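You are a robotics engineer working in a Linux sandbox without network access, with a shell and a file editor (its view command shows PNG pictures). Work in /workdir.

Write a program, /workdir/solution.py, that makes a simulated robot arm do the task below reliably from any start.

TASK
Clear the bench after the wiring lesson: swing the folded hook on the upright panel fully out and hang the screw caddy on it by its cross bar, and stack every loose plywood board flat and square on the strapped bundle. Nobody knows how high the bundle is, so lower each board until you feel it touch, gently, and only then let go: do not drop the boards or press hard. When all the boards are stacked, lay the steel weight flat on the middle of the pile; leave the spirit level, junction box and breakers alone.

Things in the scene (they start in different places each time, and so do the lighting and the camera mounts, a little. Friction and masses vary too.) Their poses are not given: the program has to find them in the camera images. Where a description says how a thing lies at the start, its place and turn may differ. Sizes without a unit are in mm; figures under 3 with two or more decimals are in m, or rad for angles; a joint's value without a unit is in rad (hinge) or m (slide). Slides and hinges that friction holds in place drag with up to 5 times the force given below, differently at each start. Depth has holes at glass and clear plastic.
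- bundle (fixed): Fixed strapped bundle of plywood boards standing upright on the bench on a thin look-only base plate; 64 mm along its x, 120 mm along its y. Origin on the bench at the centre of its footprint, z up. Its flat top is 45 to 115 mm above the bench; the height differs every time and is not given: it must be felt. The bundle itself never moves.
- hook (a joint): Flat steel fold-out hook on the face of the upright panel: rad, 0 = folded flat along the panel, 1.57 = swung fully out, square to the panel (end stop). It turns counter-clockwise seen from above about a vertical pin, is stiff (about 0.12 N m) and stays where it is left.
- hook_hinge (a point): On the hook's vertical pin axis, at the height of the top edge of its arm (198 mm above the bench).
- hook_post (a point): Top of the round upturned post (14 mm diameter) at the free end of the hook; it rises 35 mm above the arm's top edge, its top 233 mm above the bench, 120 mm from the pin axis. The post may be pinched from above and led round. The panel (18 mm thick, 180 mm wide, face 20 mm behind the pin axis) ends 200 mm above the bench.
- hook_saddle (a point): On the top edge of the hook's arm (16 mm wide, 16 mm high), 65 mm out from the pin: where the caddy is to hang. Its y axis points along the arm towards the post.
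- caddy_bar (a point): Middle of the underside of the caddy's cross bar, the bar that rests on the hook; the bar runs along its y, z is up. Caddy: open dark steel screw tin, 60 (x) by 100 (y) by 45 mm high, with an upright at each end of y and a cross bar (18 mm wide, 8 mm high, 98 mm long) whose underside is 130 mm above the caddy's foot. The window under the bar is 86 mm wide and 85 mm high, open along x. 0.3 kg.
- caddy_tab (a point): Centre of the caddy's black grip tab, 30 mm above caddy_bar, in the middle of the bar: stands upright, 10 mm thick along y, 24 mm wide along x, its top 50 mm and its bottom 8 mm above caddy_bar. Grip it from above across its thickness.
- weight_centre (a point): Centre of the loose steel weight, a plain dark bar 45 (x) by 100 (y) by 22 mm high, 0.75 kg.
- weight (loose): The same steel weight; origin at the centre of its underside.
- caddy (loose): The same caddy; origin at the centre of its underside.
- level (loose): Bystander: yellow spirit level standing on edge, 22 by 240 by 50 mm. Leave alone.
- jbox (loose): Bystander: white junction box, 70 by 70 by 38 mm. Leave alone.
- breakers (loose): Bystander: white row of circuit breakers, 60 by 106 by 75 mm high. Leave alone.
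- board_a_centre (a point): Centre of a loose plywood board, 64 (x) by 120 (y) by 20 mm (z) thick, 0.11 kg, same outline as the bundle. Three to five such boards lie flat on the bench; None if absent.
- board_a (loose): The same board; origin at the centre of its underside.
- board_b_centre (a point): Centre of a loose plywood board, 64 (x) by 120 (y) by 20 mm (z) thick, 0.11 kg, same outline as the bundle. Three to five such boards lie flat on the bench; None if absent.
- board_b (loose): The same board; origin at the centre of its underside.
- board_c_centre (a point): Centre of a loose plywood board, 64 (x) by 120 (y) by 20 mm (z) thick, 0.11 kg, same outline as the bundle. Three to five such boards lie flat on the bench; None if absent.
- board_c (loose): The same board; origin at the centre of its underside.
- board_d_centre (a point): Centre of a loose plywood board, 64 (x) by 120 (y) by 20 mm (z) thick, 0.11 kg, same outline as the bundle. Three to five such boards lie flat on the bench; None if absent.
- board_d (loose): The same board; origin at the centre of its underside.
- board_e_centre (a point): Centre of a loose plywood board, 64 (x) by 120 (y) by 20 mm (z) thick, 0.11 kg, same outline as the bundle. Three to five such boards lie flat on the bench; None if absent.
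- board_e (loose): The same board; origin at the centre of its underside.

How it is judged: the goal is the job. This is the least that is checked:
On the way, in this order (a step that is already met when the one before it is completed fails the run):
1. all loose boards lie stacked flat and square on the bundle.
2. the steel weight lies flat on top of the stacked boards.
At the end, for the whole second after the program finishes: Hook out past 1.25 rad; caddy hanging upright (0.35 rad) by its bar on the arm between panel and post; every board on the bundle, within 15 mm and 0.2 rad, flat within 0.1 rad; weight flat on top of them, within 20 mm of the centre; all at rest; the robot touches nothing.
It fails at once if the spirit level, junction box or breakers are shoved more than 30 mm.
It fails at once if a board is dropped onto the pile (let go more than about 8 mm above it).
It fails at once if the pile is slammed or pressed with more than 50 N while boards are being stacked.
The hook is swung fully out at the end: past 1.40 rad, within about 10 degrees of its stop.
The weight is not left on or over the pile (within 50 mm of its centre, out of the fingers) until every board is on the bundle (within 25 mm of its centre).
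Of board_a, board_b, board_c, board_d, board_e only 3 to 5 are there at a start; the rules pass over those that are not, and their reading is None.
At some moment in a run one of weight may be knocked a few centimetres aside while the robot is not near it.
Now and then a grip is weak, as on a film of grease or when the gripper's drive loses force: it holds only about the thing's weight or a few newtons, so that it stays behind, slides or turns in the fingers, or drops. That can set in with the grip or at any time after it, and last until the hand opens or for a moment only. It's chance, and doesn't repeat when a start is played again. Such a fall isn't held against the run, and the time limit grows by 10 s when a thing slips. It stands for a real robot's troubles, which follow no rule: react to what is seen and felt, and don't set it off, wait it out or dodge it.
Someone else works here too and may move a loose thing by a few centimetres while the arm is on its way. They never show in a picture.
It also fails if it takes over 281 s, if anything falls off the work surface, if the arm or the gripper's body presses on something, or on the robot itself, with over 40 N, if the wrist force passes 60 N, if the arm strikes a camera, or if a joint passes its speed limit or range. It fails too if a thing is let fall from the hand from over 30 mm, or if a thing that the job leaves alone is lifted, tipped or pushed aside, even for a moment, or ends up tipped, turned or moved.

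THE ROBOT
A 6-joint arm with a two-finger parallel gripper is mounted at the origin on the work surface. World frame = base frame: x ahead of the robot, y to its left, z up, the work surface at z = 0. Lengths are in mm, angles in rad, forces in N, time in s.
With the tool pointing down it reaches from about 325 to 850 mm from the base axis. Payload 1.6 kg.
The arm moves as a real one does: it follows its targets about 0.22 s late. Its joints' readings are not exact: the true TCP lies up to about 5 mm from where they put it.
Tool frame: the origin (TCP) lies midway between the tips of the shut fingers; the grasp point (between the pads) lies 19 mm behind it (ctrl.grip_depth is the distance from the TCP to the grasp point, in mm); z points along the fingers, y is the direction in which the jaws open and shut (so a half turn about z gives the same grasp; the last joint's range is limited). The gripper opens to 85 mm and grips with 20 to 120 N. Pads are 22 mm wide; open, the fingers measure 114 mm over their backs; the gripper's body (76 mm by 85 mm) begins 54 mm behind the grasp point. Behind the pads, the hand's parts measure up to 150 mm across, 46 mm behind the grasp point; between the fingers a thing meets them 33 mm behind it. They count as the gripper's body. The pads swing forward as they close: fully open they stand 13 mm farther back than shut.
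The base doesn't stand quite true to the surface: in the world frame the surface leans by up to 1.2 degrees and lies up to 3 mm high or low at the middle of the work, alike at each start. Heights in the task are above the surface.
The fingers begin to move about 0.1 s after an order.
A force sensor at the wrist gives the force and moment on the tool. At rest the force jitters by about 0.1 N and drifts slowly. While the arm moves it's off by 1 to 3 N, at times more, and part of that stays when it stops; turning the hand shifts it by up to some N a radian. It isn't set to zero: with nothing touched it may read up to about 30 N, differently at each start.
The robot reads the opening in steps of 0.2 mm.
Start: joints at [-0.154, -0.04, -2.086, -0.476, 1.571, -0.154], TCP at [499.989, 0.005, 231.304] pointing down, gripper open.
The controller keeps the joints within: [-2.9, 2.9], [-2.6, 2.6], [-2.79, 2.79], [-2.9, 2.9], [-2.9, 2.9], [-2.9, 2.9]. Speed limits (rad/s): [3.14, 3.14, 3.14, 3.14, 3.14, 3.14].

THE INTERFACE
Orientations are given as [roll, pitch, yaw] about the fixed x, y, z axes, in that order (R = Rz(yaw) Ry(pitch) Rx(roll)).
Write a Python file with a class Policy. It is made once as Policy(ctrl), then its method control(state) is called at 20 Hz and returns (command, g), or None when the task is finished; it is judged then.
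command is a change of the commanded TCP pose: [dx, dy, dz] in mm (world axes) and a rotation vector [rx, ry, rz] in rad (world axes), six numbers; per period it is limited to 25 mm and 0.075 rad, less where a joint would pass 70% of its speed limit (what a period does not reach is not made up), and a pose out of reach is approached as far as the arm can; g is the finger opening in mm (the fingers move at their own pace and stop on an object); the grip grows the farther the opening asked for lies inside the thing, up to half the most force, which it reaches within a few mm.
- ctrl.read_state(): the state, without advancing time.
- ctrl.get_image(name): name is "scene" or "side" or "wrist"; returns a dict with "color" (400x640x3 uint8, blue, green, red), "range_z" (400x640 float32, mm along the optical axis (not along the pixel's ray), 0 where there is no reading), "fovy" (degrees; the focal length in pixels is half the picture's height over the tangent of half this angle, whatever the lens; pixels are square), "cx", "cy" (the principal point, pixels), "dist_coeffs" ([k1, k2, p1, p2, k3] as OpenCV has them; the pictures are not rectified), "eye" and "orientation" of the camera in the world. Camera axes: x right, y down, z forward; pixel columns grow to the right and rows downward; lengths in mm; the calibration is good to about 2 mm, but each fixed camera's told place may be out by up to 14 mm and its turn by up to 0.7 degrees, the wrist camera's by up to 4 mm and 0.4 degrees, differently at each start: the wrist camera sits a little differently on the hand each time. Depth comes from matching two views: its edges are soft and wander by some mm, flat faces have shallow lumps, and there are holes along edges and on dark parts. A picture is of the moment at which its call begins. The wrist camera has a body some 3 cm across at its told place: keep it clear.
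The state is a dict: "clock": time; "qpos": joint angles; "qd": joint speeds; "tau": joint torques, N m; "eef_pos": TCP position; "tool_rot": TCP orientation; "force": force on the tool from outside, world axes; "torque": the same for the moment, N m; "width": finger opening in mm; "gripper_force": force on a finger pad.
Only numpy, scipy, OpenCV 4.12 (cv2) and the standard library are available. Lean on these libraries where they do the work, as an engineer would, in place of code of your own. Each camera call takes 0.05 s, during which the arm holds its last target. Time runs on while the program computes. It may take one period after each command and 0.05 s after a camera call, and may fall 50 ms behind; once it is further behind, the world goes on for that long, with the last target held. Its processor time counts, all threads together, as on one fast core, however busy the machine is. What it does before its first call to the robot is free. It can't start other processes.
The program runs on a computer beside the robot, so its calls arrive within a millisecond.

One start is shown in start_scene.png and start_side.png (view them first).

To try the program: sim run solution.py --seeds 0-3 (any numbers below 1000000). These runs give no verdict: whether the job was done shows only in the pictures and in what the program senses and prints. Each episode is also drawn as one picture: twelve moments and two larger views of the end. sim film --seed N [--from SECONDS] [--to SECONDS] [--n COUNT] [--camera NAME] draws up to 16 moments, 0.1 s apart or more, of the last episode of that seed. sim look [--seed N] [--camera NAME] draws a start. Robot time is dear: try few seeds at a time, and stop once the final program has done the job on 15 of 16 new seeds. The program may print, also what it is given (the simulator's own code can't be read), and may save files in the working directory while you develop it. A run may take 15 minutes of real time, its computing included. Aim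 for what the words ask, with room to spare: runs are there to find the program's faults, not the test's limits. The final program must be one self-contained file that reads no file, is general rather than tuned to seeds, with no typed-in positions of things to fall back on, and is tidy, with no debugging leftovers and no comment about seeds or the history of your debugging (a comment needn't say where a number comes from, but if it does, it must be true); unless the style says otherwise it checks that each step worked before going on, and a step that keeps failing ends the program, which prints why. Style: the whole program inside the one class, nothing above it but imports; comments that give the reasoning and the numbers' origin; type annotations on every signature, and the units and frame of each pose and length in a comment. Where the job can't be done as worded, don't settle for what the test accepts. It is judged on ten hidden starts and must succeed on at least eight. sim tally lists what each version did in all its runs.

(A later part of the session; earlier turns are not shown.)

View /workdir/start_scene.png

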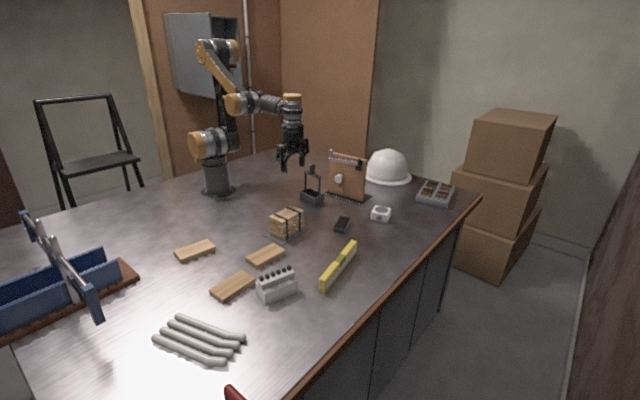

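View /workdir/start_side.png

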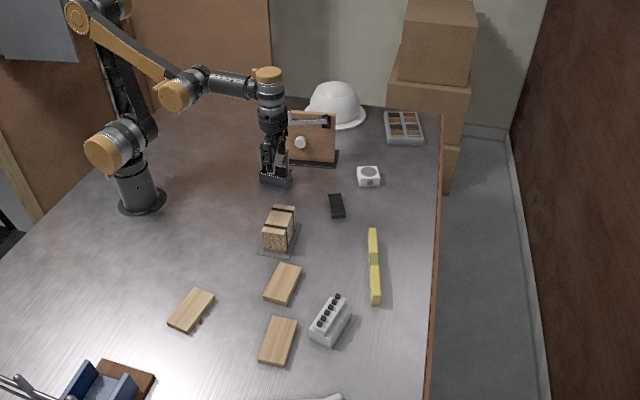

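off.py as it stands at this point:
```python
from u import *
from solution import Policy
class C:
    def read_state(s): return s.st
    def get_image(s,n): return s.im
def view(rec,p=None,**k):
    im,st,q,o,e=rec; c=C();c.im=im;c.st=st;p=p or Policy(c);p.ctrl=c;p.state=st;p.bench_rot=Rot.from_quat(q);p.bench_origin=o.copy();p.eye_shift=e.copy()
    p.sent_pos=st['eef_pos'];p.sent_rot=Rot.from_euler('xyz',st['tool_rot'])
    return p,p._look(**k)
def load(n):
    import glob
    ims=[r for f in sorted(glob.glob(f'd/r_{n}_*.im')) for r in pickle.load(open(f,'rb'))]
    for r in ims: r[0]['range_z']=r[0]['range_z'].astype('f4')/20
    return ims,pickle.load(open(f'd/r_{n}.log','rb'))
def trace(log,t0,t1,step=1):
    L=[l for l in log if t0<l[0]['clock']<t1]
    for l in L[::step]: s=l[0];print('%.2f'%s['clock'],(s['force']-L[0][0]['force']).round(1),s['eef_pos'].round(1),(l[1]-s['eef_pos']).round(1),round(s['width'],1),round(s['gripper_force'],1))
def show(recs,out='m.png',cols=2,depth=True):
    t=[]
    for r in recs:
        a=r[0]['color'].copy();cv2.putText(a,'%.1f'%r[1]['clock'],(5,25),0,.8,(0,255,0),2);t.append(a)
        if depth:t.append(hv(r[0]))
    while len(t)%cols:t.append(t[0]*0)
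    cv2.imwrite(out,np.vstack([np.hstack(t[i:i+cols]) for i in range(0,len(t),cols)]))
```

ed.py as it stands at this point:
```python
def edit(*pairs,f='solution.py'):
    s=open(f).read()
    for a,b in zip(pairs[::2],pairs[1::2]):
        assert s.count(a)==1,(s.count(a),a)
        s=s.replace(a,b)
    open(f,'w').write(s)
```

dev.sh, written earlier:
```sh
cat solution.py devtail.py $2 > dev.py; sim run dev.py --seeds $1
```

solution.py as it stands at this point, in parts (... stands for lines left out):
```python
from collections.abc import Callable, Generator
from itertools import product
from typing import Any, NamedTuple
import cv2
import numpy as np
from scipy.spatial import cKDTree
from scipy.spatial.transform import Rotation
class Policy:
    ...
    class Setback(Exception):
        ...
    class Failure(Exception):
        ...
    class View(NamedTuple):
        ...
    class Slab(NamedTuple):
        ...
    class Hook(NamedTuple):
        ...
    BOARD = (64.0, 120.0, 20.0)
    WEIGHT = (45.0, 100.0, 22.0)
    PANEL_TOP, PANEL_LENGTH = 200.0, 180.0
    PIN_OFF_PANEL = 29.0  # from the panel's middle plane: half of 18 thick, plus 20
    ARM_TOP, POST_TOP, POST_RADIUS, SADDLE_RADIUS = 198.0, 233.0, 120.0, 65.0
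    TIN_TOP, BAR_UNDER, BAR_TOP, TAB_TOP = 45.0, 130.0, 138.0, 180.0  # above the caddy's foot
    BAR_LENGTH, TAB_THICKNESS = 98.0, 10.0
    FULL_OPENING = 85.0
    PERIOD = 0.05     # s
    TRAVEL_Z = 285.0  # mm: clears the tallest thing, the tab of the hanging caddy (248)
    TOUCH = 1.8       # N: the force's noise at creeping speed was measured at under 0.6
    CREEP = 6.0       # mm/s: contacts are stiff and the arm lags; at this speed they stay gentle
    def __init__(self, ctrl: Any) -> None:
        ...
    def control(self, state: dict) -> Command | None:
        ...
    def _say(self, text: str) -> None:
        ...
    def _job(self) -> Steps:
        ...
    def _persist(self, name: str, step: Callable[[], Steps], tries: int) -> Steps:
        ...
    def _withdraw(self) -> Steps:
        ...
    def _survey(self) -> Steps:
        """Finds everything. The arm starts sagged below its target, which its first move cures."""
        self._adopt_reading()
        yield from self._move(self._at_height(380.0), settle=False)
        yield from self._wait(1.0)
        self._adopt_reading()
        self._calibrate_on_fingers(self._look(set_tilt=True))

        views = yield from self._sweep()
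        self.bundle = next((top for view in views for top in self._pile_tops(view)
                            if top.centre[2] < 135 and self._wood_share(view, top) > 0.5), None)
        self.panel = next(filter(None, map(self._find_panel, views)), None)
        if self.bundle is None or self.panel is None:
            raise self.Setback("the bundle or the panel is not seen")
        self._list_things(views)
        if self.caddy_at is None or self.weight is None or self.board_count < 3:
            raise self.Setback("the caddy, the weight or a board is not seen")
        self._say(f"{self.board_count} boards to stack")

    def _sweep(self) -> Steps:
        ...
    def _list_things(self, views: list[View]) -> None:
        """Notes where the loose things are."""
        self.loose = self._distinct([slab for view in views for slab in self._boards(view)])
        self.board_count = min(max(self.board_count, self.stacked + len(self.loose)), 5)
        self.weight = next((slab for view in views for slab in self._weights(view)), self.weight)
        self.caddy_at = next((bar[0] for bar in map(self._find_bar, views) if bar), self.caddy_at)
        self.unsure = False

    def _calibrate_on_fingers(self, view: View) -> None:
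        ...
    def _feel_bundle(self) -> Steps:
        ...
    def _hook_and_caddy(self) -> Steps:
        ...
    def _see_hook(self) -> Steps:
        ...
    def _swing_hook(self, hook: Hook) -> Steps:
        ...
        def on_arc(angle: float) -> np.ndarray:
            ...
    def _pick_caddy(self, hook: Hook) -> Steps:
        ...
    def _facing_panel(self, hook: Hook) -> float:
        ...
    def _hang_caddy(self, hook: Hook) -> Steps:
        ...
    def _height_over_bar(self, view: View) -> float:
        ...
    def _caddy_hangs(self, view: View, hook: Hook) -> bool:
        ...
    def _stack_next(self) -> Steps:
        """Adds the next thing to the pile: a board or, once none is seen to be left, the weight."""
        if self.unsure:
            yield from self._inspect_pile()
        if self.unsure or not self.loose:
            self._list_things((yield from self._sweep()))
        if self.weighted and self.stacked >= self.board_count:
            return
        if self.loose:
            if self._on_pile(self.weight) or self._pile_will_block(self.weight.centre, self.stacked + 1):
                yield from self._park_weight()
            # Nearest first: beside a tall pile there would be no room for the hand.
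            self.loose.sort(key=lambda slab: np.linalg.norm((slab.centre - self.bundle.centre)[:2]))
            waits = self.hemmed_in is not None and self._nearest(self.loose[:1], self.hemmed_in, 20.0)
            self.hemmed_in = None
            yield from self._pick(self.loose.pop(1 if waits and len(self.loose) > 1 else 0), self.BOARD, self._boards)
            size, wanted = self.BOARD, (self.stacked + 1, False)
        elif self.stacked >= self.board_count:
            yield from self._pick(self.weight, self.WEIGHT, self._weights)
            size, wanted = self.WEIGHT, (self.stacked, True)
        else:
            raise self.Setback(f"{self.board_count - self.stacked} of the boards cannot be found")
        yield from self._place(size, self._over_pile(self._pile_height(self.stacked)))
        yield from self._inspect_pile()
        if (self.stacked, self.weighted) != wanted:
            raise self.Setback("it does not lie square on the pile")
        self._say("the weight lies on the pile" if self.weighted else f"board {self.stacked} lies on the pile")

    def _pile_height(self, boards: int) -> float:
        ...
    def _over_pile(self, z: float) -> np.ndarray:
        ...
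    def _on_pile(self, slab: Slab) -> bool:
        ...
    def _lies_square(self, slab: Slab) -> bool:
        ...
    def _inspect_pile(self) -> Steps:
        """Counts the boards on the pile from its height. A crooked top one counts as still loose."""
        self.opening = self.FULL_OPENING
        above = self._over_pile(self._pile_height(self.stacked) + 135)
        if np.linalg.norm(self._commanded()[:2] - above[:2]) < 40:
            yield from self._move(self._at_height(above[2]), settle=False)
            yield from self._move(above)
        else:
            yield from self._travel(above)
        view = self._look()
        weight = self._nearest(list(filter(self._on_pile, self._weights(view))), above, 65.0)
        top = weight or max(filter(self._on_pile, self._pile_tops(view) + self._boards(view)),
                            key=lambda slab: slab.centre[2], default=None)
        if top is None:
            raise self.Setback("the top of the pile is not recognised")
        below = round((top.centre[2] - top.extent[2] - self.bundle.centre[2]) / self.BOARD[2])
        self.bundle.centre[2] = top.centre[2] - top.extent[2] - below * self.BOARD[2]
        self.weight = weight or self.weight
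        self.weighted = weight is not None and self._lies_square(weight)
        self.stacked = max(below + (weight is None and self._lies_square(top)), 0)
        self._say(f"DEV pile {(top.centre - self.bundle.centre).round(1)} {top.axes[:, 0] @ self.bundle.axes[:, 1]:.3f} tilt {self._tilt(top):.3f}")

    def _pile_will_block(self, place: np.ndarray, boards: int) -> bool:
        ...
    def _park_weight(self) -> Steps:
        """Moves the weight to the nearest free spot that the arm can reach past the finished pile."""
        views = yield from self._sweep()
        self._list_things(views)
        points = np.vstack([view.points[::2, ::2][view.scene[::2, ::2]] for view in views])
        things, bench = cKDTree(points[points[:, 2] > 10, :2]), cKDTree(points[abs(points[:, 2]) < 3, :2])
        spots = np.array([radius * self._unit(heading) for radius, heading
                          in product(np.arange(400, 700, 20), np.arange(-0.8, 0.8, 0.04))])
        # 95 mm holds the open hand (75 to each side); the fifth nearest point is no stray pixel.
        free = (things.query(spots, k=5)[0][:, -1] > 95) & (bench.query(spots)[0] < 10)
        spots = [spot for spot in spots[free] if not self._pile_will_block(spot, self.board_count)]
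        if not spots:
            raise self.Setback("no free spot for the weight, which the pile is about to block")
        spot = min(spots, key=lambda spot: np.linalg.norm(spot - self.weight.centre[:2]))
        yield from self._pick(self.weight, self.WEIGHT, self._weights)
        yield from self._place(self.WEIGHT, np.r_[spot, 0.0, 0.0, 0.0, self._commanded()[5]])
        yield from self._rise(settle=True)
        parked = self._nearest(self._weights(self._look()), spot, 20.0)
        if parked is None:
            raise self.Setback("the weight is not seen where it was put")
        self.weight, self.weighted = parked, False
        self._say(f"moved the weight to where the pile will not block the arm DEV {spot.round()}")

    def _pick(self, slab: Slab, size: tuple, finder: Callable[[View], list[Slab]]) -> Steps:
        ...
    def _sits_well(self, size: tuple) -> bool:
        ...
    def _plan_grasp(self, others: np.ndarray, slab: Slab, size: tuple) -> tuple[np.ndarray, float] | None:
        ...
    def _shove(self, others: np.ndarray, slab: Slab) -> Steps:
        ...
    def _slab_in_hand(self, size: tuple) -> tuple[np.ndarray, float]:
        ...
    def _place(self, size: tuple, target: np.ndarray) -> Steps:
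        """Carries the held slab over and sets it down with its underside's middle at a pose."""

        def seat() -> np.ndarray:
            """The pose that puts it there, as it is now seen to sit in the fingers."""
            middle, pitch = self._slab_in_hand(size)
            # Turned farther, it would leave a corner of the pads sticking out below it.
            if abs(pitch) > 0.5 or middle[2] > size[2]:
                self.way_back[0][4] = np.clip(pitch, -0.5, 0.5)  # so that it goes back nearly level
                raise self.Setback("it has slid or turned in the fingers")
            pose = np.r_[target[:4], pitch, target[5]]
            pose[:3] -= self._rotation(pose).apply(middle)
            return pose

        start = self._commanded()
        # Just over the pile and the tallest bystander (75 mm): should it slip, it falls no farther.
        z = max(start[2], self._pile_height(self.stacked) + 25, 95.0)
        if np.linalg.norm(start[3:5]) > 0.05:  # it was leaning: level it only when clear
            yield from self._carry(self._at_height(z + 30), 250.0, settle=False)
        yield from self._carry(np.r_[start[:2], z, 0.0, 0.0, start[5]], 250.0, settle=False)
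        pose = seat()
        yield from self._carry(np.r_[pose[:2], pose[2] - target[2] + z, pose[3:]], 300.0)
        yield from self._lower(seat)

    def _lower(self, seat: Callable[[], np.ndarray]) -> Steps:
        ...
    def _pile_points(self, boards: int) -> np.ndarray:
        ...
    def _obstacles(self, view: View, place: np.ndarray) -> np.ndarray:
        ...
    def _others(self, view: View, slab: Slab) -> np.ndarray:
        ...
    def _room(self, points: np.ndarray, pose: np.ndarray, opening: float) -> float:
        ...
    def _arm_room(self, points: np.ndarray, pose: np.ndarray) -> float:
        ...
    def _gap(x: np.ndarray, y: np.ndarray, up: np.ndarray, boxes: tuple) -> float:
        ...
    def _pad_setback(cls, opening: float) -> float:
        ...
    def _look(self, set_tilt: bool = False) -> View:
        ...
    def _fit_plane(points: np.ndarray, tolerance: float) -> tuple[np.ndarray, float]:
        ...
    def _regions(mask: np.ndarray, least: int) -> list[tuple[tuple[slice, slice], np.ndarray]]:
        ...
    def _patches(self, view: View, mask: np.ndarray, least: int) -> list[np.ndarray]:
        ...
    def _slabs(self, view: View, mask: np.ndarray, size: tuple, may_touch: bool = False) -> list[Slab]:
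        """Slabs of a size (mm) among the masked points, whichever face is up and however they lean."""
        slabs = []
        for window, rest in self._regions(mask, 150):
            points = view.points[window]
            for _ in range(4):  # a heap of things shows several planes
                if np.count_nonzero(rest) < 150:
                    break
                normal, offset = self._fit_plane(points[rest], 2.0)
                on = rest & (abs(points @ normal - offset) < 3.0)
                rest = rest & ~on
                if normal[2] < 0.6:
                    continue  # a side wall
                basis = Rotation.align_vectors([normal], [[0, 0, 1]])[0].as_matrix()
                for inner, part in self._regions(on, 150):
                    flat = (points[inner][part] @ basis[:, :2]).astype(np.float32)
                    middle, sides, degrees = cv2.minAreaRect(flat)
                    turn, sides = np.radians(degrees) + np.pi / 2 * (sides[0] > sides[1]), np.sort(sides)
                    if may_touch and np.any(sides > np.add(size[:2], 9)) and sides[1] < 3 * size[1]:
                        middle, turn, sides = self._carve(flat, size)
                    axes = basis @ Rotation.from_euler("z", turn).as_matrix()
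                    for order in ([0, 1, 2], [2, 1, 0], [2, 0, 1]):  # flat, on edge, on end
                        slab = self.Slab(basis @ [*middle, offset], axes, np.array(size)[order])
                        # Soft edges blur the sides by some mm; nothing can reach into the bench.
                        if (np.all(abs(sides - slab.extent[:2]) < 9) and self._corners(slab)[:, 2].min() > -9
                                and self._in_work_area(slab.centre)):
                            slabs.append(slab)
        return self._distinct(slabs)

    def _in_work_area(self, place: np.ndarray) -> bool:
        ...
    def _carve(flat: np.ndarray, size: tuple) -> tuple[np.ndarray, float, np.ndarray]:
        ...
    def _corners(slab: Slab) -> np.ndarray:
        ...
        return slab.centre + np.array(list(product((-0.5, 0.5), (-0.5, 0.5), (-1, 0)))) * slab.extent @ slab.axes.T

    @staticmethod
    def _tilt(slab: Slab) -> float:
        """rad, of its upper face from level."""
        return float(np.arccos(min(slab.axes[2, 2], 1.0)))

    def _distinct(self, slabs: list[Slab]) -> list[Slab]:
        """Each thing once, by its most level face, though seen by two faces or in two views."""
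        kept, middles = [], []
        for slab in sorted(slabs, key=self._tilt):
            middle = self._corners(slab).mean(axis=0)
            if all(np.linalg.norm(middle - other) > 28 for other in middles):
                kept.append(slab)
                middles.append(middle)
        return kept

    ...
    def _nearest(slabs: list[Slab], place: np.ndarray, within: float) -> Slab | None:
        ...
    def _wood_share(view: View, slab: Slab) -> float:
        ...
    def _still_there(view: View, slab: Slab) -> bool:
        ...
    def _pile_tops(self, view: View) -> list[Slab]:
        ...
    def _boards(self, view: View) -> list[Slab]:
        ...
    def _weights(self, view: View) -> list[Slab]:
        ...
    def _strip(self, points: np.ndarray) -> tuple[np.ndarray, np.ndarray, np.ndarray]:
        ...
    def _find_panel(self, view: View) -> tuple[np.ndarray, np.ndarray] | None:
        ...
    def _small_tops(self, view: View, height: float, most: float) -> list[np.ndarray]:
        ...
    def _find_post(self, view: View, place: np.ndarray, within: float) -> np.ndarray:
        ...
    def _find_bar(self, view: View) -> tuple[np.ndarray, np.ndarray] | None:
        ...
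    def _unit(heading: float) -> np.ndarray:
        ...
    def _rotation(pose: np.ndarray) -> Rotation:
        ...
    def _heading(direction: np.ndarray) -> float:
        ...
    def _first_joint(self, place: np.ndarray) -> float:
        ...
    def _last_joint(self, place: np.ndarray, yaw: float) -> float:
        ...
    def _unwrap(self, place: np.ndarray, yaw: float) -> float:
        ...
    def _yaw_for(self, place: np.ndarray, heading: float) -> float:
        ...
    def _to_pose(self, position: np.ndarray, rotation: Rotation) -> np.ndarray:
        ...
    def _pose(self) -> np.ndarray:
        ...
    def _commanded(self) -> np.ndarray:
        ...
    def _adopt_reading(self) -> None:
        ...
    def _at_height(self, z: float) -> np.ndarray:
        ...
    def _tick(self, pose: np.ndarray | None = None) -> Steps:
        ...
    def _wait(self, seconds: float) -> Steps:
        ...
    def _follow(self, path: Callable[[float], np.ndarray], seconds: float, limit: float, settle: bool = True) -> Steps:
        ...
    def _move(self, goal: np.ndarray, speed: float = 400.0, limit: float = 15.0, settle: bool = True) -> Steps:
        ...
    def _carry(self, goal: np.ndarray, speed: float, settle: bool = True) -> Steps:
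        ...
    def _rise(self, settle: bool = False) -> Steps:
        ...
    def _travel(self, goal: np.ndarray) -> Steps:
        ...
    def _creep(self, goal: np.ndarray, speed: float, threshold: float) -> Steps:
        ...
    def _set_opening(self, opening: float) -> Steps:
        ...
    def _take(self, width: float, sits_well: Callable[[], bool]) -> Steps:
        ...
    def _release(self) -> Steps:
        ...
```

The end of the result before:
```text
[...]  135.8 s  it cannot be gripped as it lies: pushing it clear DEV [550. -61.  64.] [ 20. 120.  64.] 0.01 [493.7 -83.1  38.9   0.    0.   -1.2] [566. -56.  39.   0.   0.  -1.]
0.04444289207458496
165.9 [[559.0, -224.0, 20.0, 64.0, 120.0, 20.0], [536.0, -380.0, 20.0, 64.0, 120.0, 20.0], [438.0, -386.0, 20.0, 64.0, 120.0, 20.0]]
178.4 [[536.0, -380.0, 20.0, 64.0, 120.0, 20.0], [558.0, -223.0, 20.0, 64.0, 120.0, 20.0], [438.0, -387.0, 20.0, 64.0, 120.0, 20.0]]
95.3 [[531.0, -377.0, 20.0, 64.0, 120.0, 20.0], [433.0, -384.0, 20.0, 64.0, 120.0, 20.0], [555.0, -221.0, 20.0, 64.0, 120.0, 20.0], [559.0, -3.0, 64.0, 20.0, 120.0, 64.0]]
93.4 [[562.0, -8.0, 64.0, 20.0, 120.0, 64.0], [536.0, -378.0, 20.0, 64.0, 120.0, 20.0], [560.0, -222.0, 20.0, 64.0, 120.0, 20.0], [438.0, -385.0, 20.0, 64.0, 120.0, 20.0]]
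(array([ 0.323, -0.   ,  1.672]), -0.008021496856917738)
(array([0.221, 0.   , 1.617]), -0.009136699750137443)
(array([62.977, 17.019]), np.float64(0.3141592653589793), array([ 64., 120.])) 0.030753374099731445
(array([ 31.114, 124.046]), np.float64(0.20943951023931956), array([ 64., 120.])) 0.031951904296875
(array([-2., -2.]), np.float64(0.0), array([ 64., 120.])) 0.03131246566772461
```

```bash
cd /workdir; sh dev.sh 5,8 | grep -v "DEV \(grip\|room\)"; sed 's/PLAN_HERE/{(64,2):95,(45,1):70}/' inj.py > i1.py;  sh dev.sh 9-10 i1.py | grep -v "DEV \(grip\|felt\|room\)"
```

```text
seed 5: ran (188.52 s, 0.88 s of it while the program computed)
  peaks (forces smoothed over 0.04 s; joint_speed as a share of its limit): {'wrist_N': 16.89, 'joint_speed': 0.55}; upsets: ['weight knocked at 22.8 s']
  printed:
       7.5 s  5 boards to stack
      23.6 s  DEV caddy room 38 [470.72 165.37 147.     0.     0.     1.99] pin [574. 386.]
      36.4 s  DEV felt True gap -0.8
      38.5 s  the hook is out at 1.56 rad and the caddy hangs on it
      45.8 s  the bundle is 119 mm high DEV [-3.  -0.1 -0.1]
      47.2 s  stacking: it is no longer near where it was seen
      48.0 s  DEV pile [0.4 0.6 0. ] -0.004 tilt 0.002
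      73.4 s  DEV felt True gap -0.0
      75.1 s  DEV pile [ 0.7 -0.2 20. ] -0.011 tilt 0.002
      75.1 s  board 1 lies on the pile
      88.4 s  DEV felt True gap 0.1
      90.1 s  DEV pile [ 0.3  0.3 40. ] 0.006 tilt 0.001
      90.1 s  board 2 lies on the pile
     103.1 s  DEV felt True gap 0.2
     104.9 s  DEV pile [ 0.3  0.4 60. ] 0.006 tilt 0.002
     104.9 s  board 3 lies on the pile
     127.3 s  DEV felt True gap 0.3
     129.6 s  moved the weight to where the pile will not block the arm DEV [513. 170.]
     144.5 s  DEV felt True gap 0.1
     146.3 s  DEV pile [ 0.2  1.7 80. ] 0.003 tilt 0.001
     146.3 s  board 4 lies on the pile
     161.1 s  DEV felt True gap 0.1
     162.9 s  DEV pile [  0.3   1.3 100. ] -0.017 tilt 0.001
     162.9 s  board 5 lies on the pile
     183.4 s  DEV felt True gap 0.0
     185.1 s  DEV pile [  1.5   1.9 122. ] -0.011 tilt 0.002
     185.1 s  the weight lies on the pile
     187.0 s  the hook is out at 1.56 rad and the caddy hangs on it
     187.0 s  done
    saved d/r_22514597
seed 8: ran (187.72 s, 0.72 s of it while the program computed)
  peaks (forces smoothed over 0.04 s; joint_speed as a share of its limit): {'wrist_N': 16.47, 'joint_speed': 0.48}; upsets: ['weight knocked at 27.4 s', 'board_a was moved 16 mm at 48.6 s']
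  printed:
       7.5 s  5 boards to stack
      24.4 s  DEV caddy room 81 [399.7  186.34 147.     0.     0.     1.32] pin [584. 372.]
      36.8 s  DEV felt True gap 0.2
      38.9 s  the hook is out at 1.56 rad and the caddy hangs on it
      45.5 s  the bundle is 106 mm high DEV [1.  2.3 1.4]
      49.4 s  it has been moved: looking again
      62.0 s  DEV felt True gap 0.2
      63.7 s  DEV pile [ 1.1  0.6 20. ] -0.005 tilt 0.002
      63.7 s  board 1 lies on the pile
      76.6 s  DEV felt True gap 0.3
      78.3 s  DEV pile [ 0.8  0.5 40. ] 0.005 tilt 0.003
      78.3 s  board 2 lies on the pile
      91.5 s  DEV felt True gap 0.3
      93.2 s  DEV pile [ 0.3  0.4 60. ] -0.003 tilt 0.002
      93.2 s  board 3 lies on the pile
     116.9 s  DEV felt True gap 0.4
     119.2 s  moved the weight to where the pile will not block the arm DEV [487. 183.]
     134.3 s  DEV felt True gap 0.3
     136.1 s  DEV pile [ 0.9  0.4 80. ] 0.003 tilt 0.002
     136.1 s  board 4 lies on the pile
     143.5 s  it has slid in the fingers: taking it anew
     160.2 s  DEV felt True gap 0.0
     162.0 s  DEV pile [  0.7   0.2 100. ] -0.010 tilt 0.002
     162.0 s  board 5 lies on the pile
     182.7 s  DEV felt True gap 0.2
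     184.4 s  DEV pile [  0.7   1.3 122. ] 0.016 tilt 0.002
     184.4 s  the weight lies on the pile
     186.2 s  the hook is out at 1.56 rad and the caddy hangs on it
     186.2 s  done
    saved d/r_22514862
seed 5 drawn, picture: /workdir/pics/film_15_5.png
seed 8 drawn, picture: /workdir/pics/film_15_8.png
2 run
seed 9: ran (143.47 s, 0.52 s of it while the program computed)
  peaks (forces smoothed over 0.04 s; joint_speed as a share of its limit): {'wrist_N': 16.34, 'joint_speed': 0.53}; upsets: ['weight knocked at 46.0 s', 'board_a was moved 22 mm at 65.6 s']
  printed:
       7.6 s  3 boards to stack
      24.1 s  DEV caddy room 85 [392.55 206.58 147.     0.     0.     1.97] pin [555. 422.]
      39.3 s  the hook is out at 1.56 rad and the caddy hangs on it
      46.5 s  the bundle is 95 mm high DEV [-0.1 -0.7  2. ]
      61.2 s  DEV pile [ 0.9  1.7 20. ] 0.008 tilt 0.001
      61.2 s  board 1 lies on the pile
      68.1 s  it slipped out of the fingers: taking it anew
      82.6 s  DEV pile [ 0.8  2.1 40. ] 0.002 tilt 0.003
      82.6 s  board 2 lies on the pile
      99.2 s  DEV pile [ 0.8  1.6 60. ] -0.012 tilt 0.004
      99.2 s  board 3 lies on the pile
     115.3 s  stacking: it slipped out of the fingers
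     117.3 s  DEV pile [ 1.2  1.8 60. ] 0.004 tilt 0.002
     139.9 s  DEV pile [ 1.2  1.1 82. ] 0.008 tilt 0.003
     139.9 s  the weight lies on the pile
     142.0 s  the hook is out at 1.56 rad and the caddy hangs on it
     142.0 s  done
    saved d/r_22526212
seed 10: ran (156.21 s, 0.66 s of it while the program computed)
  peaks (forces smoothed over 0.04 s; joint_speed as a share of its limit): {'wrist_N': 16.75, 'joint_speed': 0.58}; upsets: ['weight knocked at 55.2 s']
  printed:
       7.6 s  3 boards to stack
      25.5 s  DEV caddy room 74 [426.19 174.19 147.     0.     0.     1.53] pin [591. 364.]
      40.1 s  the hook is out at 1.56 rad and the caddy hangs on it
      46.0 s  the bundle is 81 mm high DEV [ 2.5  3.3 -1.7]
      60.7 s  DEV pile [-0.1  0.9 20. ] 0.016 tilt 0.000
      60.7 s  board 1 lies on the pile
    INJECT (64.0, 2) 71.2 88
      71.9 s  stacking: it slipped out of the fingers
      73.6 s  DEV pile [ 0.1  0.7 20. ] 0.014 tilt 0.001
      95.7 s  DEV pile [-0.3  0.7 40. ] -0.003 tilt 0.001
      95.7 s  board 2 lies on the pile
     114.3 s  DEV pile [ 1.1  0.2 60. ] 0.001 tilt 0.001
     114.3 s  board 3 lies on the pile
    INJECT (45.0, 1) 130.6 67
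     131.3 s  stacking: it slipped out of the fingers
     132.6 s  DEV pile [26.3 29.9 82. ] 0.036 tilt 0.001
     152.7 s  DEV pile [ 0.5  0.7 82. ] -0.001 tilt 0.001
     152.7 s  the weight lies on the pile
     154.7 s  the hook is out at 1.56 rad and the caddy hangs on it
     154.7 s  done
    saved d/r_22525518
seed 9 drawn, picture: /workdir/pics/film_17_9.png
seed 10 drawn, picture: /workdir/pics/film_17_10.png
2 run
```

```bash
cd /workdir; python3 -c "
from off import *
a,l=load('22514597');T=lambda a,t:min(a,key=lambda r:abs(r[1]['clock']-t))
c,lc=load('22526212');b,lb=load('22514862')
show([T(a,5.7),T(a,47.2),T(a,170),T(a,176),T(c,66.5),T(c,117.3)],cols=3,depth=False)
p,v=view(T(a,41));bb=p._pile_tops(v)[0]
for t in(3.8,5.7,7.5):
  p,v=view(T(a,t));p.bundle=p._pile_tops(view(T(a,3.8))[1])[0];print([np.r_[s.centre,s.extent].round().tolist() for s in p._boards(v)])
trace(lc,66.5,68.3,2);print();trace(lc,112,115.6,2);print();trace(lb,142,144,2)
print([round(r[1]['clock'],1) for r in a if 50<r[1]['clock']<92])
"
```

View /workdir/m.png

View /workdir/pics/film_15_5.png

```text
[[448.0, -150.0, 20.0, 64.0, 120.0, 20.0], [606.0, -177.0, 20.0, 64.0, 120.0, 20.0], [688.0, -33.0, 20.0, 64.0, 120.0, 20.0], [605.0, -354.0, 20.0, 64.0, 120.0, 20.0], [379.0, -298.0, 20.0, 64.0, 120.0, 20.0]]
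[[443.0, -145.0, 20.0, 64.0, 120.0, 20.0], [500.0, 9.0, 84.0, 64.0, 120.0, 20.0], [598.0, -351.0, 20.0, 64.0, 120.0, 20.0], [599.0, -175.0, 20.0, 64.0, 120.0, 20.0], [680.0, -30.0, 20.0, 64.0, 120.0, 20.0], [372.0, -297.0, 20.0, 64.0, 120.0, 20.0]]
[[493.0, 8.0, 93.0, 64.0, 120.0, 20.0], [592.0, -175.0, 20.0, 64.0, 120.0, 20.0], [673.0, -31.0, 20.0, 64.0, 120.0, 20.0], [435.0, -148.0, 20.0, 64.0, 120.0, 20.0], [590.0, -353.0, 20.0, 64.0, 120.0, 20.0]]
66.53 [0. 0. 0.] [ 616.6 -165.2   10. ] [-0.  -0.  -7.1] 85.1 0.0
66.62 [ 0.5  0.4 -0.2] [ 616.5 -165.2    7.3] [ 0.1 -0.1 -6.6] 85.1 0.0
66.72 [ 0.4  0.4 -0.1] [ 616.4 -165.1    4.5] [ 0.2 -0.1 -5.3] 85.1 0.0
66.83 [ 0.2  0.1 -0.2] [ 616.3 -165.1    2.1] [ 0.4 -0.2 -3.5] 85.1 0.0
66.92 [ 0.1  0.  -0.1] [ 616.1 -165.1    0.2] [ 0.5 -0.2 -1.8] 85.1 0.0
67.03 [ 0.1  0.4 -0.1] [ 616.1 -165.    -0.9] [ 0.5 -0.2 -0.6] 85.1 0.0
67.12 [-0.1  0.1 -0.1] [ 616.  -165.    -1.5] [ 0.6 -0.2 -0. ] 85.1 0.0
67.22 [0.1 0.4 0. ] [ 616.1 -165.    -1.7] [ 0.5 -0.2  0.2] 72.9 0.0
67.33 [ 1.8  0.3 -1.4] [ 617.3 -165.2   -0.9] [-0.7 -0.1 -0.7] 62.6 69.3
67.42 [ 0.2  0.4 -0.4] [ 617.2 -165.1   -1.1] [-0.6 -0.2 -0.5] 62.6 69.4
67.53 [0.5 0.2 0.3] [ 617.2 -165.1   -1.1] [-0.6 -0.2  0.5] 62.6 69.4
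67.62 [ 0.4  0.3 -0.7] [ 617.  -165.    -1.3] [-0.3 -0.3  5.4] 63.8 4.3
67.72 [ 0.3  0.5 -0.4] [ 616.5 -164.8   -1.6] [ 0.2 -0.4 13. ] 64.1 3.3
67.83 [-0.   0.6 -0.4] [ 616.4 -164.9    1.1] [ 0.4 -0.4 16.5] 64.1 2.6
67.92 [-0.1  0.3 -0.1] [ 616.8 -165.5    7.1] [ 0.1  0.2 13.2] 63.8 3.2
68.03 [0.  0.8 0.2] [ 617.2 -165.6   13.3] [-0.3  0.4  7.1] 63.8 3.5
68.12 [ 0.1  0.  -0.3] [ 617.4 -165.7   17.5] [-0.5  0.4  3.1] 52.8 0.0
68.22 [ 0.3  0.3 -0. ] [ 617.1 -165.6   19.3] [-0.2  0.3  4.9] 52.1 0.0

112.07 [0. 0. 0.] [607.1 111.2  17.1] [-0.1  0.6 -0.2] 85.1 0.0
112.17 [-0.4 -0.4  0. ] [607.1 111.5  17.1] [-0.1  0.3 -1. ] 85.1 0.0
112.27 [-0.2 -0.2 -0.1] [607.1 111.6  17. ] [-0.1  0.2 -2.5] 85.1 0.0
112.37 [-0.3 -0.4  0.2] [607.1 111.7  16.4] [-0.1  0.1 -4.3] 85.1 0.0
112.47 [-0.4 -0.2  0.1] [607.  111.8  15.2] [-0.1  0.  -5.9] 85.1 0.0
112.57 [-0.2 -0.3  0.3] [607.  111.8  13.2] [-0.   0.  -6.8] 85.1 0.0
112.67 [-0.4 -0.1 -0. ] [606.9 111.8  10.7] [ 0.  -0.  -6.8] 85.1 0.0
112.77 [-0.4 -0.2  0.2] [606.8 111.8   8. ] [ 0.1  0.  -5.7] 85.1 0.0
112.87 [-0.4 -0.3 -0.4] [606.6 111.8   5.5] [ 0.3  0.  -3.9] 85.1 0.0
112.97 [-0.2 -0.  -0.3] [606.5 111.8   3.5] [ 0.4  0.  -2.1] 85.1 0.0
113.07 [-0.3 -0.1 -0.3] [606.5 111.8   2.2] [ 0.4  0.  -0.8] 85.1 0.0
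113.17 [-0.1 -0.3  0.2] [606.4 111.8   1.6] [ 0.5  0.  -0.2] 85.1 0.0
113.27 [-0.1 -0.1  0.1] [606.4 111.8   1.3] [0.5 0.  0.1] 72.9 0.0
113.37 [-0.3 -0.2  0. ] [606.4 111.8   1.2] [0.5 0.  0.2] 58.6 0.0
113.47 [-7.3 -0.7 16.3] [607.  111.8   1.8] [-0.1  0.  -0.3] 43.7 60.0
113.57 [-0.5 -0.3  1.8] [607.3 111.9   1.8] [-0.4 -0.1 -0.4] 43.7 66.7
113.67 [-0.5 -0.3  1.6] [607.3 111.9   1.8] [-0.4 -0.1  0.6] 43.7 66.7
113.77 [0.6 0.  2.2] [607.3 111.9   1.8] [-0.3 -0.1  5.3] 43.7 66.7
113.87 [ 1.  -0.1  1.2] [607.  111.9   1.8] [ 0.1 -0.1 12.5] 43.7 66.7
113.97 [-0.7 -0.1 -7.5] [605.5 111.8   2.9] [ 1.6 -0.  17.7] 43.7 65.8
114.07 [-0.  -0.2 -6.2] [606.2 111.8   8.9] [ 1.  -0.1 14.4] 43.7 65.8
114.17 [-0.  -0.3 -6.1] [606.8 111.8  15.4] [ 0.4 -0.1  8.1] 43.7 65.8
114.27 [-0.4 -0.4 -5.8] [607.1 111.9  19.8] [ 0.1 -0.1  3.7] 43.7 65.8
114.37 [-0.4 -0.5 -6.3] [607.1 111.9  21.9] [ 0.  -0.1  1.6] 43.7 65.8
114.47 [-0.3 -0.4 -6.4] [607.1 111.9  22.7] [ 0.  -0.1  0.8] 43.7 65.8
114.62 [-0.2 -0.3 -6.2] [607.1 111.9  23.2] [ 0.1 -0.1  2.8] 43.7 65.8
114.72 [-0.3 -0.2 -6.4] [607.  111.9  23.5] [ 0.3 -0.1 10. ] 43.7 65.8
114.82 [-0.3 -0.2 -6.7] [606.8 111.9  25.4] [ 0.6 -0.1 21.9] 43.7 65.8
114.92 [-0.7  0.1 -7.6] [606.5 111.8  30.6] [ 1.2 -0.1 36. ] 43.7 65.8
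115.02 [-0.3 -0.7 -7.7] [605.8 111.8  40.4] [ 2.2 -0.1 49.2] 43.7 65.8
115.12 [-0.9 -0.5 -6.8] [606.2 111.8  55.9] [ 2.  -0.2 58.1] 43.7 65.8
115.22 [-1.  -0.7 -2.8] [607.5 111.8  76.5] [ 1.  -0.2 60.5] 43.3 28.9
115.32 [-1.  -0.8 -0.6] [609.  111.9 100. ] [-0.5 -0.3 39.3] 33.0 0.0
115.42 [-0.3 -1.1  1.9] [609.8 112.2 120.6] [-1.1 -0.6 31.8] 33.0 0.0
115.52 [-0.6  0.2  0.1] [609.1 112.7 133.2] [-0.2 -1.1 44.6] 33.0 0.0

142.02 [0. 0. 0.] [ 573.7 -350.7    4.5] [ 0.1 -0.2 -4.5] 85.1 0.0
142.12 [-0.   0.3  0.1] [ 573.6 -350.7    2.3] [ 0.2 -0.2 -2.7] 85.1 0.0
142.22 [-0.   0.2 -0.2] [ 573.5 -350.6    0.8] [ 0.3 -0.2 -1.2] 85.1 0.0
142.32 [ 0.1 -0.1  0.3] [ 573.5 -350.6   -0. ] [ 0.3 -0.3 -0.4] 85.1 0.0
142.42 [0.2 0.  0.3] [ 573.5 -350.6   -0.4] [ 0.3 -0.3 -0. ] 79.3 0.0
142.52 [ 0.1 -0.   0.1] [ 573.5 -350.6   -0.5] [ 0.3 -0.3  0.2] 65.7 0.0
142.62 [-0.2 -0.4  0.3] [ 574.1 -351.1    0.1] [-0.3  0.2 -0.4] 62.6 69.5
142.72 [ 0.1 -0.3  0.8] [ 574.1 -351.2    0.1] [-0.3  0.3 -0.3] 62.6 69.6
142.82 [ 0.4 -0.5  1.4] [ 574.1 -351.1    0. ] [-0.2  0.3  2.4] 62.6 69.7
142.92 [ 1.2 -0.8  4.5] [ 574.  -351.1    0. ] [-0.1  0.2  8.8] 62.6 70.1
143.02 [-0.3 -0.2 -1.6] [ 573.3 -350.5    0.2] [ 0.8 -0.3 15.8] 62.6 69.6
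143.12 [-0.2 -0.1 -1.2] [ 573.3 -350.6    4.3] [ 0.8 -0.3 16.3] 63.8 11.4
143.22 [-0.   0.2 -1.1] [ 573.8 -350.9   10.9] [ 0.4  0.  10.8] 62.1 70.4
143.32 [ 0.3  0.1 -0.8] [ 574.1 -351.2   16.4] [0.1 0.3 5.2] 62.1 70.3
143.42 [ 0.   0.1 -0.9] [ 574.2 -351.2   19.4] [0.  0.4 2.2] 62.1 70.3
143.52 [-0.   0.1 -1.3] [ 574.1 -351.2   20.7] [0.1 0.3 0.9] 62.1 70.3
143.67 [-0.   0.1 -1.2] [ 574.  -351.1   21.3] [0.2 0.2 0.3] 62.1 70.3
143.77 [ 0.  -0.  -1.1] [ 574.  -351.1   21.5] [0.2 0.2 0.2] 62.1 70.3
143.87 [ 0.1  0.  -1. ] [ 574.  -351.1   21.5] [ 0.2  0.2 -0.5] 62.1 70.3
143.97 [ 0.1  0.2 -1.2] [ 574.  -351.1   21.6] [ 0.2  0.2 -1.7] 62.1 70.3
[51.5, 53.4, 55.3, 58.1, 64.2, 65.3, 67.7, 68.7, 70.1, 70.7, 71.8, 73.4, 75.1, 77.0, 78.8, 79.9, 82.4, 83.6, 85.2, 85.8, 86.8, 88.4, 90.1, 91.8]
```

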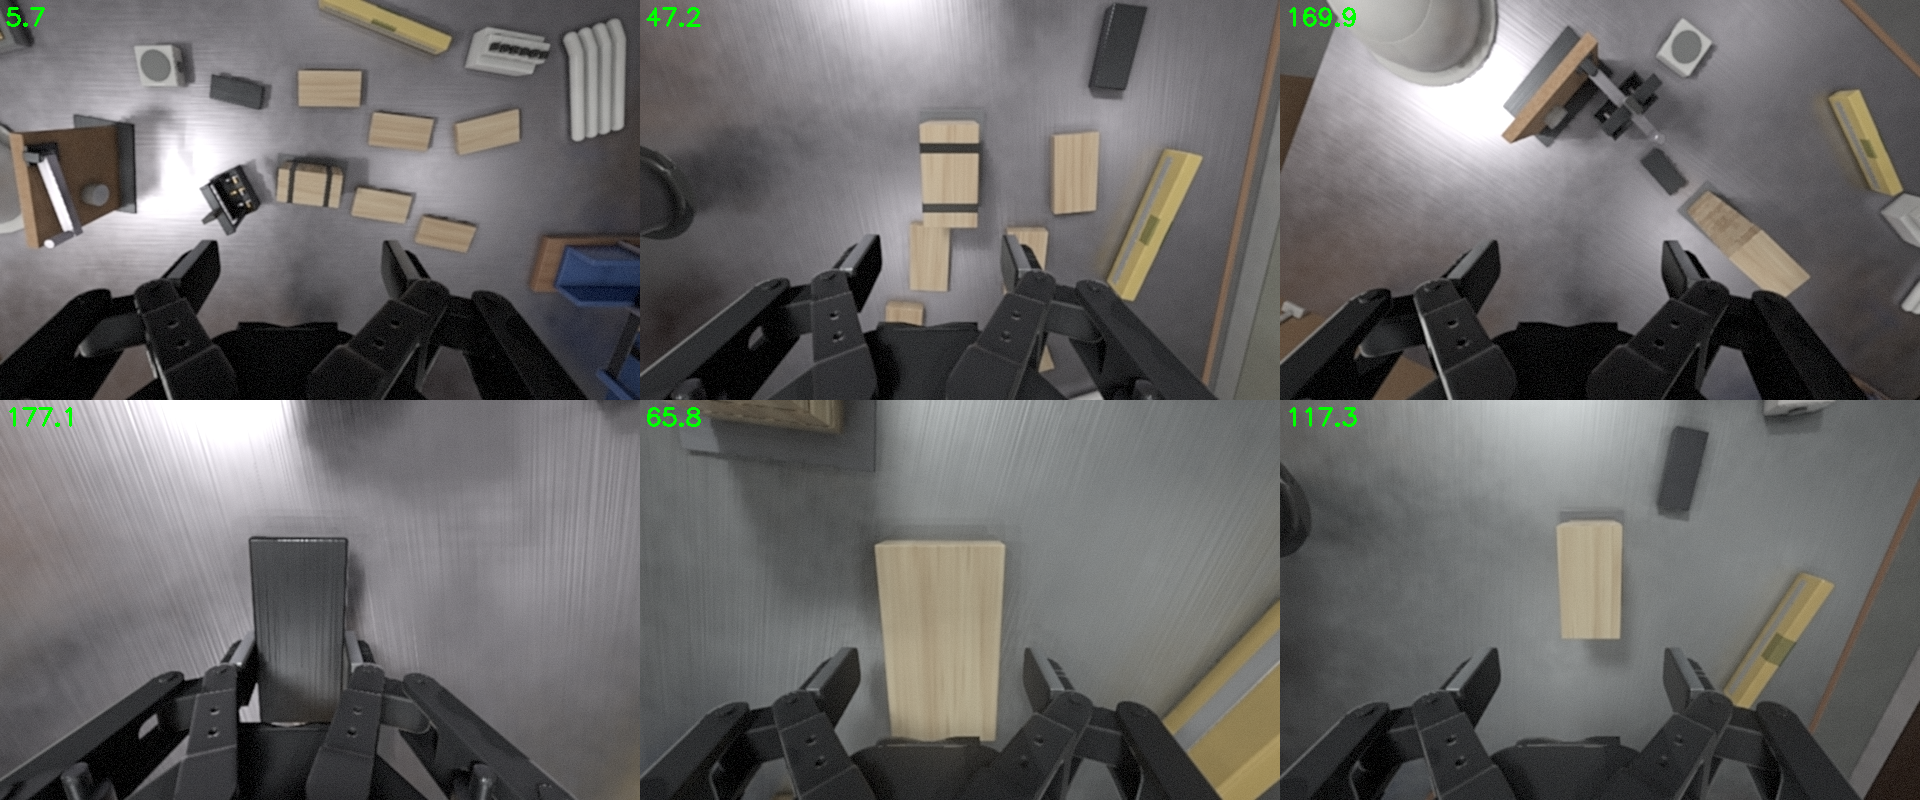

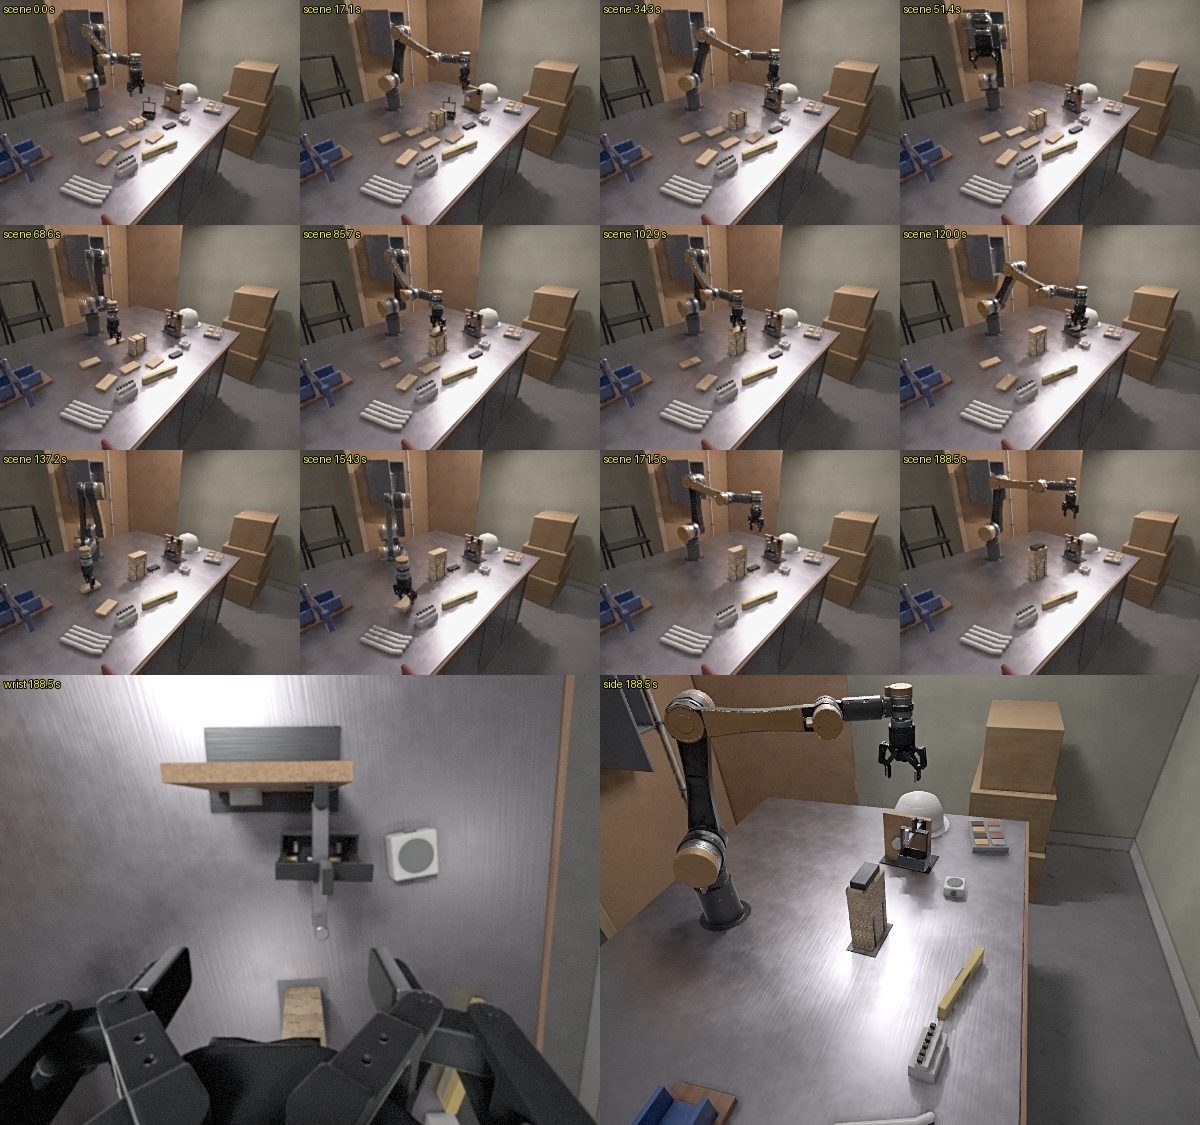

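```bash
cd /workdir; python3 - <<'E'
from ed import edit
edit('''        self._list_things(views)
        if self.caddy_at is None or self.weight is None or self.board_count < 3:
''','''        self._list_things(views)
        self.loose = [slab for slab in self.loose if not self._on_pile(slab)]
        self.board_count = len(self.loose)
        if self.caddy_at is None or self.weight is None or not 3 <= self.board_count <= 5:
''',
'''        self.loose = self._distinct([slab for view in views for slab in self._boards(view)])
        self.board_count = min(max(self.board_count, self.stacked + len(self.loose)), 5)
''','''        # A board may be moved between two views; two boards side by side are 64 mm apart.
        self.loose = self._distinct([slab for view in views for slab in self._boards(view)], 60.0)
''',
'return self._distinct(slabs)','return self._distinct(slabs, 28.0)',
'''def _distinct(self, slabs: list[Slab]) -> list[Slab]:
        """Each thing once, by its most level face, though seen by two faces or in two views."""''',
'''def _distinct(self, slabs: list[Slab], apart: float) -> list[Slab]:
        """Each thing once, by its most level face: middles under `apart` mm apart are one thing's."""''',
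'other) > 28 for','other) > apart for',
'''        self.bundle.centre[2] = top.centre[2] - top.extent[2] - below * self.BOARD[2]
''','''        if self._tilt(top) < 0.06:  # keeps the height for the next one up to date
            self.bundle.centre[2] = top.centre[2] - top.extent[2] - below * self.BOARD[2]
''',
'''        self._say(f"DEV pile {''','''        self.board_count = max(self.board_count, self.stacked)
        if self.weighted:
            local = (view.points[view.scene & view.wood] - self.bundle.centre) @ self.bundle.axes
            beyond = (abs(local[:, :2]) - self.bundle.extent[:2] / 2).max(axis=1)
            if np.count_nonzero((local[:, 2] > 5) & (beyond > 16) & (beyond < 50)) > 50:
                raise self.Failure("a board under the weight has been knocked out of line")
        self._say(f"DEV pile {''',
'''        if self.loose:
            if self._on_pile(self.weight) or self._pile_will_block(self.weight.centre, self.stacked + 1):
                yield from self._park_weight()
''','''        if self.loose:
            if self._on_pile(self.weight) or self._pile_will_block(self.weight.centre, self.stacked + 1):
                yield from self._park_weight()
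                return
''',
'''        spots = [spot for spot in spots[free] if not''','''        # The camera juts out 100 mm, and the weight may yet be knocked towards something tall.
        tall = np.vstack([self._pile_points(self.board_count), self.hook_points])
        free &= cKDTree(tall[:, :2]).query(spots)[0] > 125
        spots = [spot for spot in spots[free] if not''',
'''        z = max(start[2], self._pile_height(self.stacked) + 25, 95.0)
''','''        z = max(start[2], self._pile_height(self.stacked) + 25, 95.0)
        # Passing the hook, the hand (75 mm to each side) and the camera (100 out, 117 up) must clear it.
        aside = cKDTree(np.linspace(start[:2], target[:2], 40)).query(self.hook_points[:, :2])[0]
        z = np.max(self.hook_points[:, 2] + np.select([aside < 80, aside < 110], [15, -100], -np.inf), initial=z)
''',
'''        yield from self._pick(self.weight, self.WEIGHT, self._weights)
        yield from self._place(self.WEIGHT, np.r_''','''        self.unsure = self._on_pile(self.weight)  # then it hid the pile's top
        yield from self._pick(self.weight, self.WEIGHT, self._weights)
        yield from self._place(self.WEIGHT, np.r_''',
'''        self._list_things(views)
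        points = np.vstack''','''        self._list_things(views)
        points = np.vstack''')
E
cat > a9.py <<'E'
from off import *
import glob,re
worst=[]
for f in sorted(glob.glob('d/*.log')):
  n=re.findall(r'\d+',f)[0];a,l=load(n);p,v=view(a[2]);b=None
  for r in a[1:4]:
    p,v=view(r);b=b or next((t for t in p._pile_tops(v) if t.centre[2]<135 and p._wood_share(v,t)>.5),None)
  o=[]
  for r in a[1:4]:
    p,v=view(r);p.bundle=b;o.append((len(p._boards(v)),len(p._weights(v)),p._find_bar(v) is not None,p._find_panel(v) is not None))
  fr=[]
  for r in a[3:]:
    p,v=view(r);p.bundle=b
    for w in p._weights(v):
      d=v.points*0;im=r[0];R=p.bench_rot.inv()*Rot.from_euler('xyz',im['orientation']);ray=p.rays@R.as_matrix().T;q=v.eye+ray*((w.centre[2]-v.eye[2])/ray[...,2:])
      m=np.all(abs((q-w.centre)@w.axes)[...,:2]<w.extent[:2]/2-5,-1);fr.append(((im['range_z'][m]==0).mean().round(2),int(im['color'][m].mean()),round(r[1]['clock'],1)))
  print(n,o,sorted(fr)[-2:])
E
python3 a9.py
```

```text
22459181 [(5, 1, False, False), (6, 1, True, True), (5, 1, True, True)] [(np.float64(0.0), 51, 7.5)]
22466996 [(3, 1, False, False), (3, 2, True, False), (3, 2, True, True)] [(np.float64(0.04), 36, 95.9), (np.float64(0.08), 35, 10.3)]
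22467182 [(3, 1, False, False), (3, 1, False, False), (3, 1, True, True)] [(np.float64(0.15), 22, 38.7), (np.float64(0.17), 22, 38.7)]
22488369 [(5, 1, False, False), (5, 1, False, False), (5, 1, True, True)] [(np.float64(0.08), 67, 23.2), (np.float64(0.1), 65, 32.2)]
22492522 [(5, 1, False, False), (5, 1, False, True), (5, 1, True, True)] [(np.float64(0.16), 26, 127.3), (np.float64(0.21), 27, 135.6)]
22514597 [(5, 1, False, False), (6, 1, True, True), (5, 1, True, True)] [(np.float64(0.03), 58, 28.7), (np.float64(0.07), 59, 28.6)]
22514862 [(5, 1, False, False), (5, 1, False, True), (5, 1, True, True)] [(np.float64(0.09), 30, 88.3), (np.float64(0.14), 30, 88.9)]
22525518 [(3, 1, False, False), (3, 1, False, True), (3, 1, True, True)] [(np.float64(0.06), 36, 30.0), (np.float64(0.06), 36, 30.0)]
22526212 [(3, 1, False, False), (3, 1, False, True), (3, 1, True, True)] [(np.float64(0.01), 61, 7.6), (np.float64(0.01), 63, 61.2)]
```

```bash
cd /workdir; python3 -c "
from off import *
a,l=load('22466996');p,v=view(a[1]);b=p._pile_tops(v);b=[t for t in b if p._wood_share(v,t)>.5][0]
for r in a[2:4]:
  p,v=view(r);p.bundle=b;print([(np.r_[s.centre,s.extent].round(),p._tilt(s)) for s in p._weights(v)])
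show(a[2:4])"
```

View /workdir/m.png

```text
[(array([684., 193.,  22.,  45., 100.,  22.]), 0.006347070682513728), (array([516., 170., 138.,  22.,  45., 100.]), 0.01122711409087306)]
[(array([679., 193.,  22.,  45., 100.,  22.]), 0.007257585155152292), (array([511., 170., 137.,  22.,  45., 100.]), 0.00727962205759862)]
```

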